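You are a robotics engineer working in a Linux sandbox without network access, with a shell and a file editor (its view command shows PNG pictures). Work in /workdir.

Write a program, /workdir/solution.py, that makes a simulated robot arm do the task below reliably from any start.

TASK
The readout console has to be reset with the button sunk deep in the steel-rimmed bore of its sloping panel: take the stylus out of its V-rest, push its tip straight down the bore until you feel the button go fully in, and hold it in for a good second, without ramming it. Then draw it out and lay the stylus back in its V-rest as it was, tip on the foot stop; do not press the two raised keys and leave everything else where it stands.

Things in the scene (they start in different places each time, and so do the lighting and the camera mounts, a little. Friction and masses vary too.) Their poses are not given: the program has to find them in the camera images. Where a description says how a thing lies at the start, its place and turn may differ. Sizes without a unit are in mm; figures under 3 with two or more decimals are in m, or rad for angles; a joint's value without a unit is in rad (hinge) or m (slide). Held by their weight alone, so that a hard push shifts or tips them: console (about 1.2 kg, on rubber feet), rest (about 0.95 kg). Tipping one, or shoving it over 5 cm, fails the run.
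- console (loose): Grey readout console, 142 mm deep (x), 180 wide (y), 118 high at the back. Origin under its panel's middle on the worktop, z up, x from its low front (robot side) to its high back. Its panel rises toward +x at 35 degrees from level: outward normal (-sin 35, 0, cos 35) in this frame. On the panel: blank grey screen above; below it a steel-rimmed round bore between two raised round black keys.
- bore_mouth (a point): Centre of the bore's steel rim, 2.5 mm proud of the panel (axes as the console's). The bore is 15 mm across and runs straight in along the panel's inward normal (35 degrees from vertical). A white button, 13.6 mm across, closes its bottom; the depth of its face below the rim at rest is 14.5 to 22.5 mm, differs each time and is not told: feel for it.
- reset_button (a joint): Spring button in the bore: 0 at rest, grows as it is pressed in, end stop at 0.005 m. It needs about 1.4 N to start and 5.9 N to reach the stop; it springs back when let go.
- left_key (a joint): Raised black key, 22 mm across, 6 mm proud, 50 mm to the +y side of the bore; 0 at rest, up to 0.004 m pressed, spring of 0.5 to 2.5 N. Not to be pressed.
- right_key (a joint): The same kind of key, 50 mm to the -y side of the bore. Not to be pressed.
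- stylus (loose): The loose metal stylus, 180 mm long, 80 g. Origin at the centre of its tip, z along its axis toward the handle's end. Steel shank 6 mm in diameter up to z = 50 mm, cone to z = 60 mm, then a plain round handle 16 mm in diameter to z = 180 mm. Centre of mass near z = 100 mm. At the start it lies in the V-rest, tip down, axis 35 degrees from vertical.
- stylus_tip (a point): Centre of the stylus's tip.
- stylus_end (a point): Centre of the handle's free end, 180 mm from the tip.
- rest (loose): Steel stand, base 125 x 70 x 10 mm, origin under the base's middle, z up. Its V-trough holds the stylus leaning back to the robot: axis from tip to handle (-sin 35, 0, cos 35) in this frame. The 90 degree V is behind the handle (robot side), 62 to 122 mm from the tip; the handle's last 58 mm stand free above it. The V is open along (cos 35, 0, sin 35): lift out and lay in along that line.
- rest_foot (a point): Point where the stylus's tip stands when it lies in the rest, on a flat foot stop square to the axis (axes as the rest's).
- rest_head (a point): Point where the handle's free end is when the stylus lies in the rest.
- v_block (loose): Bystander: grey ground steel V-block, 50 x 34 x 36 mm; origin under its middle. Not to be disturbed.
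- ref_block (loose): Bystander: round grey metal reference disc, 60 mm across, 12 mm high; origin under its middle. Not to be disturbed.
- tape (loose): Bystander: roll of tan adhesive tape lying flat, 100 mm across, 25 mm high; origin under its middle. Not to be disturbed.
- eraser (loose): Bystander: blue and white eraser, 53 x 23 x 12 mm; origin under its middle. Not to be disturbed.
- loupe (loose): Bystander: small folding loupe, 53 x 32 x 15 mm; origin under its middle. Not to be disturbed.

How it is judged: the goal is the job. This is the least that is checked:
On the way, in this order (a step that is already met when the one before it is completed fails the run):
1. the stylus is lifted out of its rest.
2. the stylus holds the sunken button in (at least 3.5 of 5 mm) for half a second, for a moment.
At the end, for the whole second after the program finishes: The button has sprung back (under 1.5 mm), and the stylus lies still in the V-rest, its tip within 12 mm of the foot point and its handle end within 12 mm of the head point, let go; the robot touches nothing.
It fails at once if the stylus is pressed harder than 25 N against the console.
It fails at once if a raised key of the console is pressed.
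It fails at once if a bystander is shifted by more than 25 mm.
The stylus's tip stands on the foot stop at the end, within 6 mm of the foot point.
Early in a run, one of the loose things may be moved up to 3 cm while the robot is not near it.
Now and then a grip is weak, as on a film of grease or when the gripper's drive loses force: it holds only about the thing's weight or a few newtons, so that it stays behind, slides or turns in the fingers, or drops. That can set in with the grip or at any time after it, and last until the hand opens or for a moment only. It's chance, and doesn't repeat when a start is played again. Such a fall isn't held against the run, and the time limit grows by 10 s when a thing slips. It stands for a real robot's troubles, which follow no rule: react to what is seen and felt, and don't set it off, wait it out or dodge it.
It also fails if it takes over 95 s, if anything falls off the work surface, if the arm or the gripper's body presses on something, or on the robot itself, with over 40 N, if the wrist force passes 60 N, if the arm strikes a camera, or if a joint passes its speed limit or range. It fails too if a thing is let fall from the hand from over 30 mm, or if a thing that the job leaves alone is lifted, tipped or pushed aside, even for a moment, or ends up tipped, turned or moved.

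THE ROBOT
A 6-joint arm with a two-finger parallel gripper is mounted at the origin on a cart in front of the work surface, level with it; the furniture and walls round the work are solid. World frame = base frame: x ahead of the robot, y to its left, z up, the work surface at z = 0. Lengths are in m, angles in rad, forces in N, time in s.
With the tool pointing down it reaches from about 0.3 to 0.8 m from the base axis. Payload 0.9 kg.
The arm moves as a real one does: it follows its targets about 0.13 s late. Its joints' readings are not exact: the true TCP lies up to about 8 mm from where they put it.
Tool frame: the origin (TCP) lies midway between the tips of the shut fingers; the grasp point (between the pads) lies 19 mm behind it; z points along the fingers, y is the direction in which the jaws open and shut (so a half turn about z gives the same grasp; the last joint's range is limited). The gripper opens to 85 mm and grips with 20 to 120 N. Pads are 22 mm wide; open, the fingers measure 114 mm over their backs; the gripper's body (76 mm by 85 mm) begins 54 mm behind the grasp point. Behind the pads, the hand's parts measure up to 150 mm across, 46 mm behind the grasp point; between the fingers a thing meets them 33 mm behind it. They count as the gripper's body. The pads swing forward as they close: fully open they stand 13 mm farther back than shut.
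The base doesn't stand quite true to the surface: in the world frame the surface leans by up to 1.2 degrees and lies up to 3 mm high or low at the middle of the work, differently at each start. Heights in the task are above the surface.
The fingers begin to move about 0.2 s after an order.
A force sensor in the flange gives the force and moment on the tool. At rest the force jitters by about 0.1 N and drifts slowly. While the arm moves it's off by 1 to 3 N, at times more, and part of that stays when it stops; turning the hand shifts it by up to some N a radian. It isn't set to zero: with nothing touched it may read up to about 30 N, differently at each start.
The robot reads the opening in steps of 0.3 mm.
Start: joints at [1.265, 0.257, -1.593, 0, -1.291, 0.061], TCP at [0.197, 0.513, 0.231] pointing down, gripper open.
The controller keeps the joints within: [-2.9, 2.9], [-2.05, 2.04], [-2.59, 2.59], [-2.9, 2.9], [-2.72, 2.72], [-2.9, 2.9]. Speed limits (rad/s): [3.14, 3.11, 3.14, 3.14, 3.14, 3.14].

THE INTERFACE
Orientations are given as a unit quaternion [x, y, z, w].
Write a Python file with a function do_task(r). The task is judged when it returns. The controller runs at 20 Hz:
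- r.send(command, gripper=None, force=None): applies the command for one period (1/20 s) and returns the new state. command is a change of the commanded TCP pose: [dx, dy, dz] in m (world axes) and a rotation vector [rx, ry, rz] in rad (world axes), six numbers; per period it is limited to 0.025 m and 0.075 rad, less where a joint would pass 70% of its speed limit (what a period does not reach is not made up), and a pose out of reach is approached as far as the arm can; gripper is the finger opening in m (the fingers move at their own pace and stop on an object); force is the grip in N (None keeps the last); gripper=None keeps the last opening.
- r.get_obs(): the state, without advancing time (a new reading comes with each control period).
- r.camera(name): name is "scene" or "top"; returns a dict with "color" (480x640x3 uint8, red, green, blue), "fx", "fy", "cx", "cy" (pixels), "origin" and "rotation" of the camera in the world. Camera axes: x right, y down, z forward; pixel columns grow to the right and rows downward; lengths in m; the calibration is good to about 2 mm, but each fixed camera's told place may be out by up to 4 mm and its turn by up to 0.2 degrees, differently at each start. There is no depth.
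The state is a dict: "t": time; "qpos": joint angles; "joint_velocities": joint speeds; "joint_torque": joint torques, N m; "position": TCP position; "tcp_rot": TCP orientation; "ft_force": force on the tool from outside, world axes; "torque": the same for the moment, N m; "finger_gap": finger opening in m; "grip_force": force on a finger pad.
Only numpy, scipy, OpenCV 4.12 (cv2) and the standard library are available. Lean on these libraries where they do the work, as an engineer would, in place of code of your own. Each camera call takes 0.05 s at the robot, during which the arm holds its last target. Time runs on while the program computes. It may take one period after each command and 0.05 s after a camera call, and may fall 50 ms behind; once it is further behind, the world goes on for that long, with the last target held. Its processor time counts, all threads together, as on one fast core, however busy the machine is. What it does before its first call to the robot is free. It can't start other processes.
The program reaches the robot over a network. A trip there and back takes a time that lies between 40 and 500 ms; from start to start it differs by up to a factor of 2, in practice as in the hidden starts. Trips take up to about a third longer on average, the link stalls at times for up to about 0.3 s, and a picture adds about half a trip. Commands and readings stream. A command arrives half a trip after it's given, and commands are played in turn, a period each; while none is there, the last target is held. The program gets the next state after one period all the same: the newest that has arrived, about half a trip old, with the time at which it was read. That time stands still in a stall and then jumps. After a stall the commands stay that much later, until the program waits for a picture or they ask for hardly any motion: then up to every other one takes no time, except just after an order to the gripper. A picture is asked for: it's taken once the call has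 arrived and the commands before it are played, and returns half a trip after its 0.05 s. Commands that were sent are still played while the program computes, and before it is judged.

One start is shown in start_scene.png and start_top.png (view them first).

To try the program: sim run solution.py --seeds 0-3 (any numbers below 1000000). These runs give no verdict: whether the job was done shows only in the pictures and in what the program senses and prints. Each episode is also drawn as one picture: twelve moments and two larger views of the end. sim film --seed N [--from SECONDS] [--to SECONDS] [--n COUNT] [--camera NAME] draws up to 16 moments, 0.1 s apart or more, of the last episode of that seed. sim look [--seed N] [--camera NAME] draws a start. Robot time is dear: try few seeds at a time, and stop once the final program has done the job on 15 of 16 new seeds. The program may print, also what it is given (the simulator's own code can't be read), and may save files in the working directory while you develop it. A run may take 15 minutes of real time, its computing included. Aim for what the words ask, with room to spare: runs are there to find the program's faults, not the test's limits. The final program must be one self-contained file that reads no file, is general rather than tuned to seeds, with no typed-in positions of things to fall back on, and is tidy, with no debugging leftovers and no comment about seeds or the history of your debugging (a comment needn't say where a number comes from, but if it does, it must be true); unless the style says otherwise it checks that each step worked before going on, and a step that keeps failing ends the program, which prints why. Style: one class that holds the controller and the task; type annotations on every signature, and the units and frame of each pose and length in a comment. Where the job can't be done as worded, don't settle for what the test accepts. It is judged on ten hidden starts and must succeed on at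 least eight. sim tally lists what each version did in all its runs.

View /workdir/start_scene.png

View /workdir/start_top.png

```bash
cd /workdir; ls -la; sim --help; nproc; python3 -c "import numpy,scipy,cv2;print(numpy.__version__,scipy.__version__,cv2.__version__)"; pip list 2>/dev/null
```

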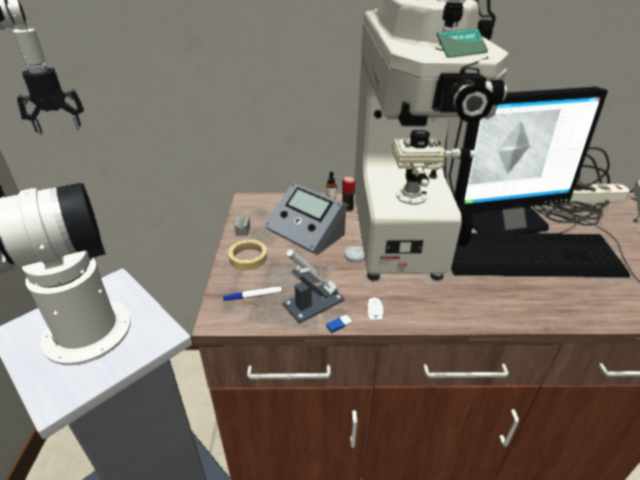

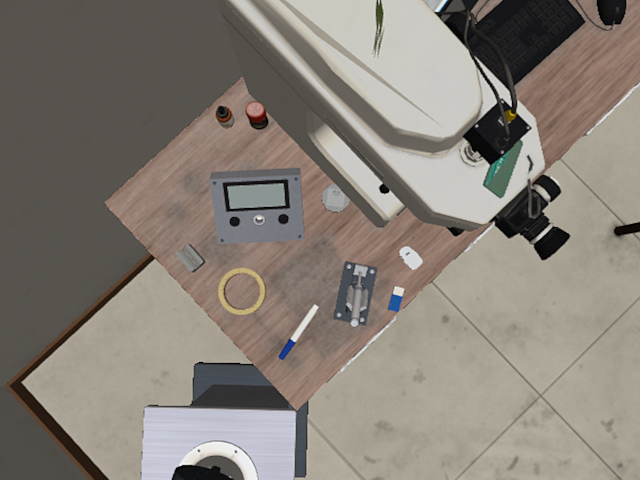

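```text
total 788
drwxr-xr-x  3 agent agent   4096 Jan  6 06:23 .
drwxr-xr-x 23 root  root    4096 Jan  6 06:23 ..
drwxr-xr-x  2 agent agent   4096 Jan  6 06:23 pics
-rw-r--r--  1 agent agent 379871 Jan  1  1970 start_scene.png
-rw-r--r--  1 agent agent 412205 Jan  1  1970 start_top.png
usage: sim [-h] {run,look,film,tally} ...

positional arguments:
  {run,look,film,tally}

options:
  -h, --help            show this help message and exit
4
2.3.5 1.16.1 4.12.0
```

```bash
cd /workdir; for c in run look film tally; do sim $c --help; done; ls pics
cat > cap.py <<'E'
import numpy as np, pickle, os, time
def do_task(r):
    o=r.get_obs(); print(o)
    d={'obs':o}
    for n in ('scene','top'):
        d[n]=[r.camera(n) for _ in range(3)]
        print(n,{k:v for k,v in d[n][0].items() if k!='color'}, r.get_obs()['t'])
    os.makedirs('/workdir/data',exist_ok=True)
    pickle.dump(d,open('/workdir/data/cap_%d.pkl'%time.time_ns(),'wb'))
E
sim run cap.py --seeds 0; ls data pics
```

```text
usage: sim run [-h] [--seeds SEEDS] [--film] program

positional arguments:
  program

options:
  -h, --help     show this help message and exit
  --seeds SEEDS
  --film
usage: sim look [-h] [--seed SEED] [--camera CAMERA]

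options:
  -h, --help       show this help message and exit
  --seed SEED
  --camera CAMERA
usage: sim film [-h] [--seed SEED] [--from START] [--to STOP] [--n N]
                [--camera CAMERA]

options:
  -h, --help       show this help message and exit
  --seed SEED
  --from START
  --to STOP
  --n N
  --camera CAMERA
usage: sim tally [-h] [program]

positional arguments:
  program

options:
  -h, --help  show this help message and exit
seed 0: ran (4.5 s)
  peaks (forces smoothed over 0.04 s; joint_speed as a share of its limit): {'wrist_N': 0.03, 'joint_speed': 0.0}
  printed:
    {'t': 0.0, 'qpos': array([ 1.26459069e+00,  2.57655356e-01, -1.59395058e+00,  7.40528422e-05,
           -1.29109980e+00,  6.05726007e-02]), 'joint_velocities': array([ 4.02263878e-04, -2.59736407e-04, -8.15636624e-04, -7.15527466e-04,
           -1.47709134e-03,  3.04275610e-05]), 'joint_torque': array([-3.50215455e-02, -2.65638522e+01,  1.28643979e+01, -5.98837258e-01,
           -6.15199649e-03,  6.18389283e-03]), 'position': array([0.1971321 , 0.51314606, 0.23074475]), 'tcp_rot': array([ 8.24205229e-01,  5.66290941e-01, -4.60669916e-04,  3.14306316e-04]), 'ft_force': array([  7.3784309 ,  13.74800859, -23.00027082]), 'torque': array([ 0.32766606, -0.42562528, -0.14876748]), 'grip_force': 0.0, 'finger_gap': 0.08552599999999999}
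    scene {'fx': 428.06397496241107, 'fy': 428.06397496241107, 'cx': 317.5924848884163, 'cy': 231.2870633525378, 'origin': array([-0.08933084, -0.81390135,  0.68184536]), 'rotation': array([ 0.8123927 , -0.34780767,  0.16607681, -0.43756876])} 1.4333
    top {'fx': 670.3548196027612, 'fy': 670.3548196027612, 'cx': 324.02510145987844, 'cy': 239.1105425928923, 'origin': array([ 0.40712559, -0.20515074,  1.43639927]), 'rotation': array([ 0.70791818, -0.70526966,  0.02334396, -0.03002686])} 3.0333
1 run
data:
cap_1799216642266484425.pkl

pics:
```

```bash
cd /workdir; sim look --seed 1; sim look --seed 2 --camera top; ls -R pics . | head -30; sim tally
```

```text
picture: /workdir/pics/look_1.png
picture: /workdir/pics/look_2.png
.:
cap.py
data
pics
start_scene.png
start_top.png

./data:
cap_1799216642266484425.pkl

./pics:
look_1.png
look_2.png

pics:
look_1.png
look_2.png
version 1, cap.py: 1 runs, on seeds 0; peak wrist force 0 N, highest fall 0 mm, largest shift of a thing to be left alone 0 mm
The program as it stands hasn't run.
```

View /workdir/pics/look_1.png

View /workdir/pics/look_2.png

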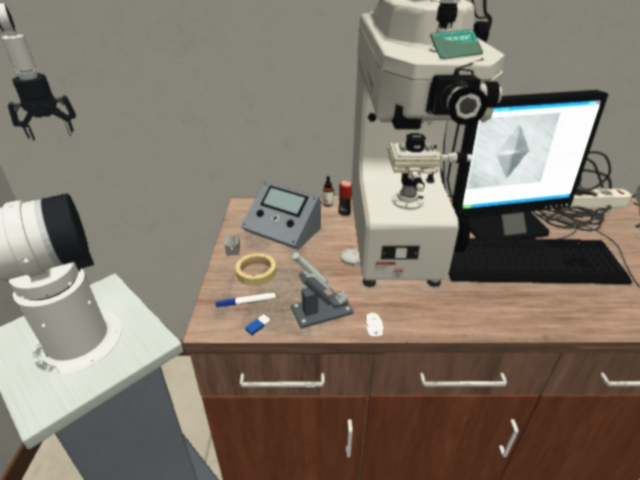

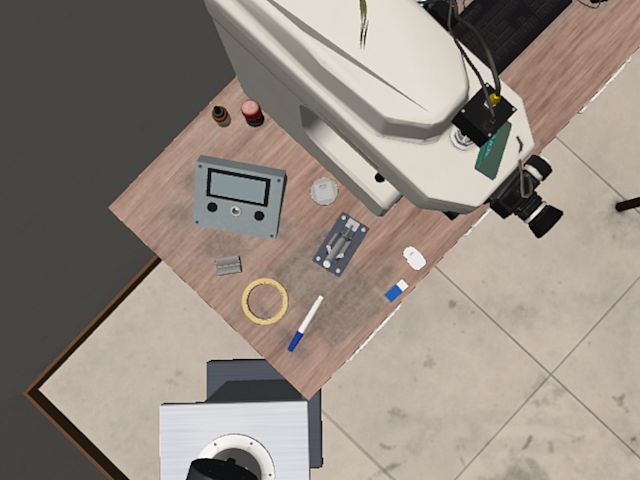

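```bash
cd /workdir; sed -i 's/range(3)/range(2)/; s/; print(o)//' cap.py; sim run cap.py --seeds 1-11 | grep -v peaks; ls data
```

```text
seed 1: ran (3.72 s)
  printed:
    scene {'fx': 428.06397496241107, 'fy': 428.06397496241107, 'cx': 317.5924848884163, 'cy': 231.2870633525378, 'origin': array([-0.0627467 , -0.78771356,  0.70012093]), 'rotation': array([ 0.8184279 , -0.34285162,  0.17086156, -0.42829298])} 1.025
    top {'fx': 670.3548196027612, 'fy': 670.3548196027612, 'cx': 324.02510145987844, 'cy': 239.1105425928923, 'origin': array([ 0.43258075, -0.19903931,  1.4318024 ]), 'rotation': array([-0.70021119,  0.71371356, -0.0152852 ,  0.0091439 ])} 2.2083
seed 2: ran (3.66 s)
  printed:
    scene {'fx': 428.06397496241107, 'fy': 428.06397496241107, 'cx': 317.5924848884163, 'cy': 231.2870633525378, 'origin': array([-0.09602379, -0.81776876,  0.6851637 ]), 'rotation': array([ 0.81733118, -0.33706647,  0.1762093 , -0.43278889])} 0.95
    top {'fx': 670.3548196027612, 'fy': 670.3548196027612, 'cx': 324.02510145987844, 'cy': 239.1105425928923, 'origin': array([ 0.38826949, -0.22739042,  1.45621567]), 'rotation': array([-0.69599137,  0.71700819, -0.02053607,  0.03276489])} 2.1917
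seed 3: ran (3.94 s)
  printed:
    scene {'fx': 428.06397496241107, 'fy': 428.06397496241107, 'cx': 317.5924848884163, 'cy': 231.2870633525378, 'origin': array([-0.09840823, -0.80094175,  0.6829024 ]), 'rotation': array([ 0.82234217, -0.31430065,  0.18646011, -0.43612048])} 1.1167
    top {'fx': 670.3548196027612, 'fy': 670.3548196027612, 'cx': 324.02510145987844, 'cy': 239.1105425928923, 'origin': array([ 0.38008014, -0.21607808,  1.44823474]), 'rotation': array([-0.70199734,  0.71107556, -0.02432903,  0.03129515])} 2.45
seed 4: ran (3.85 s)
  printed:
    scene {'fx': 428.06397496241107, 'fy': 428.06397496241107, 'cx': 317.5924848884163, 'cy': 231.2870633525378, 'origin': array([-0.0700842 , -0.78236569,  0.7215846 ]), 'rotation': array([ 0.82537567, -0.34456093,  0.17150239, -0.41306138])} 1.1
    top {'fx': 670.3548196027612, 'fy': 670.3548196027612, 'cx': 324.02510145987844, 'cy': 239.1105425928923, 'origin': array([ 0.42714867, -0.1960743 ,  1.43195187]), 'rotation': array([-0.69577037,  0.71745269, -0.02748608,  0.02024228])} 2.3667
seed 5: ran (4.78 s)
  printed:
    scene {'fx': 428.06397496241107, 'fy': 428.06397496241107, 'cx': 317.5924848884163, 'cy': 231.2870633525378, 'origin': array([-0.08526092, -0.7912531 ,  0.67839972]), 'rotation': array([ 0.80430057, -0.34903295,  0.17851807, -0.44655111])} 1.525
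    top {'fx': 670.3548196027612, 'fy': 670.3548196027612, 'cx': 324.02510145987844, 'cy': 239.1105425928923, 'origin': array([ 0.38365745, -0.22625553,  1.45796948]), 'rotation': array([-0.69950997,  0.71333745, -0.02490007,  0.0348636 ])} 3.1917
seed 6: ran (4.53 s)
  printed:
    scene {'fx': 428.06397496241107, 'fy': 428.06397496241107, 'cx': 317.5924848884163, 'cy': 231.2870633525378, 'origin': array([-0.06222002, -0.78193194,  0.720444  ]), 'rotation': array([ 0.81655178, -0.35037608,  0.16537422, -0.42793826])} 1.4083
    top {'fx': 670.3548196027612, 'fy': 670.3548196027612, 'cx': 324.02510145987844, 'cy': 239.1105425928923, 'origin': array([ 0.41265031, -0.22468496,  1.45839019]), 'rotation': array([ 0.71516545, -0.69839191,  0.01669333, -0.022549  ])} 2.9417
seed 7: ran (3.97 s)
  printed:
    scene {'fx': 428.06397496241107, 'fy': 428.06397496241107, 'cx': 317.5924848884163, 'cy': 231.2870633525378, 'origin': array([-0.10858905, -0.81233099,  0.67127263]), 'rotation': array([ 0.79991719, -0.35156932,  0.18642806, -0.44919493])} 1.1417
    top {'fx': 670.3548196027612, 'fy': 670.3548196027612, 'cx': 324.02510145987844, 'cy': 239.1105425928923, 'origin': array([ 0.39673785, -0.21248365,  1.42639581]), 'rotation': array([-0.70132105,  0.71211103, -0.02688637,  0.01799394])} 2.4833
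seed 8: ran (3.85 s)
  printed:
    scene {'fx': 428.06397496241107, 'fy': 428.06397496241107, 'cx': 317.5924848884163, 'cy': 231.2870633525378, 'origin': array([-0.10096189, -0.7892047 ,  0.71293076]), 'rotation': array([ 0.81392193, -0.34610541,  0.18882307, -0.42671769])} 1.1167
    top {'fx': 670.3548196027612, 'fy': 670.3548196027612, 'cx': 324.02510145987844, 'cy': 239.1105425928923, 'origin': array([ 0.39348151, -0.1911006 ,  1.44853821]), 'rotation': array([-0.69712002,  0.71577125, -0.03438081,  0.0226528 ])} 2.2
seed 9: ran (4.83 s)
  printed:
    scene {'fx': 428.06397496241107, 'fy': 428.06397496241107, 'cx': 317.5924848884163, 'cy': 231.2870633525378, 'origin': array([-0.08188318, -0.77056891,  0.69775283]), 'rotation': array([ 0.81620478, -0.35007536,  0.17679304, -0.4242655 ])} 1.5833
    top {'fx': 670.3548196027612, 'fy': 670.3548196027612, 'cx': 324.02510145987844, 'cy': 239.1105425928923, 'origin': array([ 0.39825547, -0.1968299 ,  1.45653051]), 'rotation': array([ 0.71060173, -0.70263149,  0.02394315, -0.02794445])} 3.2167
seed 10: ran (4.5 s)
  printed:
    scene {'fx': 428.06397496241107, 'fy': 428.06397496241107, 'cx': 317.5924848884163, 'cy': 231.2870633525378, 'origin': array([-0.09335503, -0.79215371,  0.69029192]), 'rotation': array([ 0.81568323, -0.34066703,  0.18486746, -0.42945414])} 1.375
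    top {'fx': 670.3548196027612, 'fy': 670.3548196027612, 'cx': 324.02510145987844, 'cy': 239.1105425928923, 'origin': array([ 0.41678837, -0.21518299,  1.46338336]), 'rotation': array([-0.69664107,  0.71687386, -0.02212032,  0.01714003])} 2.875
seed 11: ran (3.63 s)
  printed:
    scene {'fx': 428.06397496241107, 'fy': 428.06397496241107, 'cx': 317.5924848884163, 'cy': 231.2870633525378, 'origin': array([-0.10737942, -0.77844468,  0.70450201]), 'rotation': array([ 0.82388174, -0.32782183,  0.18469883, -0.42383731])} 1.0083
    top {'fx': 670.3548196027612, 'fy': 670.3548196027612, 'cx': 324.02510145987844, 'cy': 239.1105425928923, 'origin': array([ 0.3753611 , -0.193648  ,  1.42413958]), 'rotation': array([ 0.70967758, -0.70267226,  0.03822754, -0.03388343])} 2.175
11 run
cap_1799216642266484425.pkl
cap_1799216692354713259.pkl
cap_1799216693273934644.pkl
cap_1799216694421714226.pkl
cap_1799216696573882088.pkl
cap_1799216709685411036.pkl
cap_1799216710847317127.pkl
cap_1799216712322274509.pkl
cap_1799216713934458443.pkl
cap_1799216727680391324.pkl
cap_1799216727794200907.pkl
cap_1799216728317776686.pkl
```

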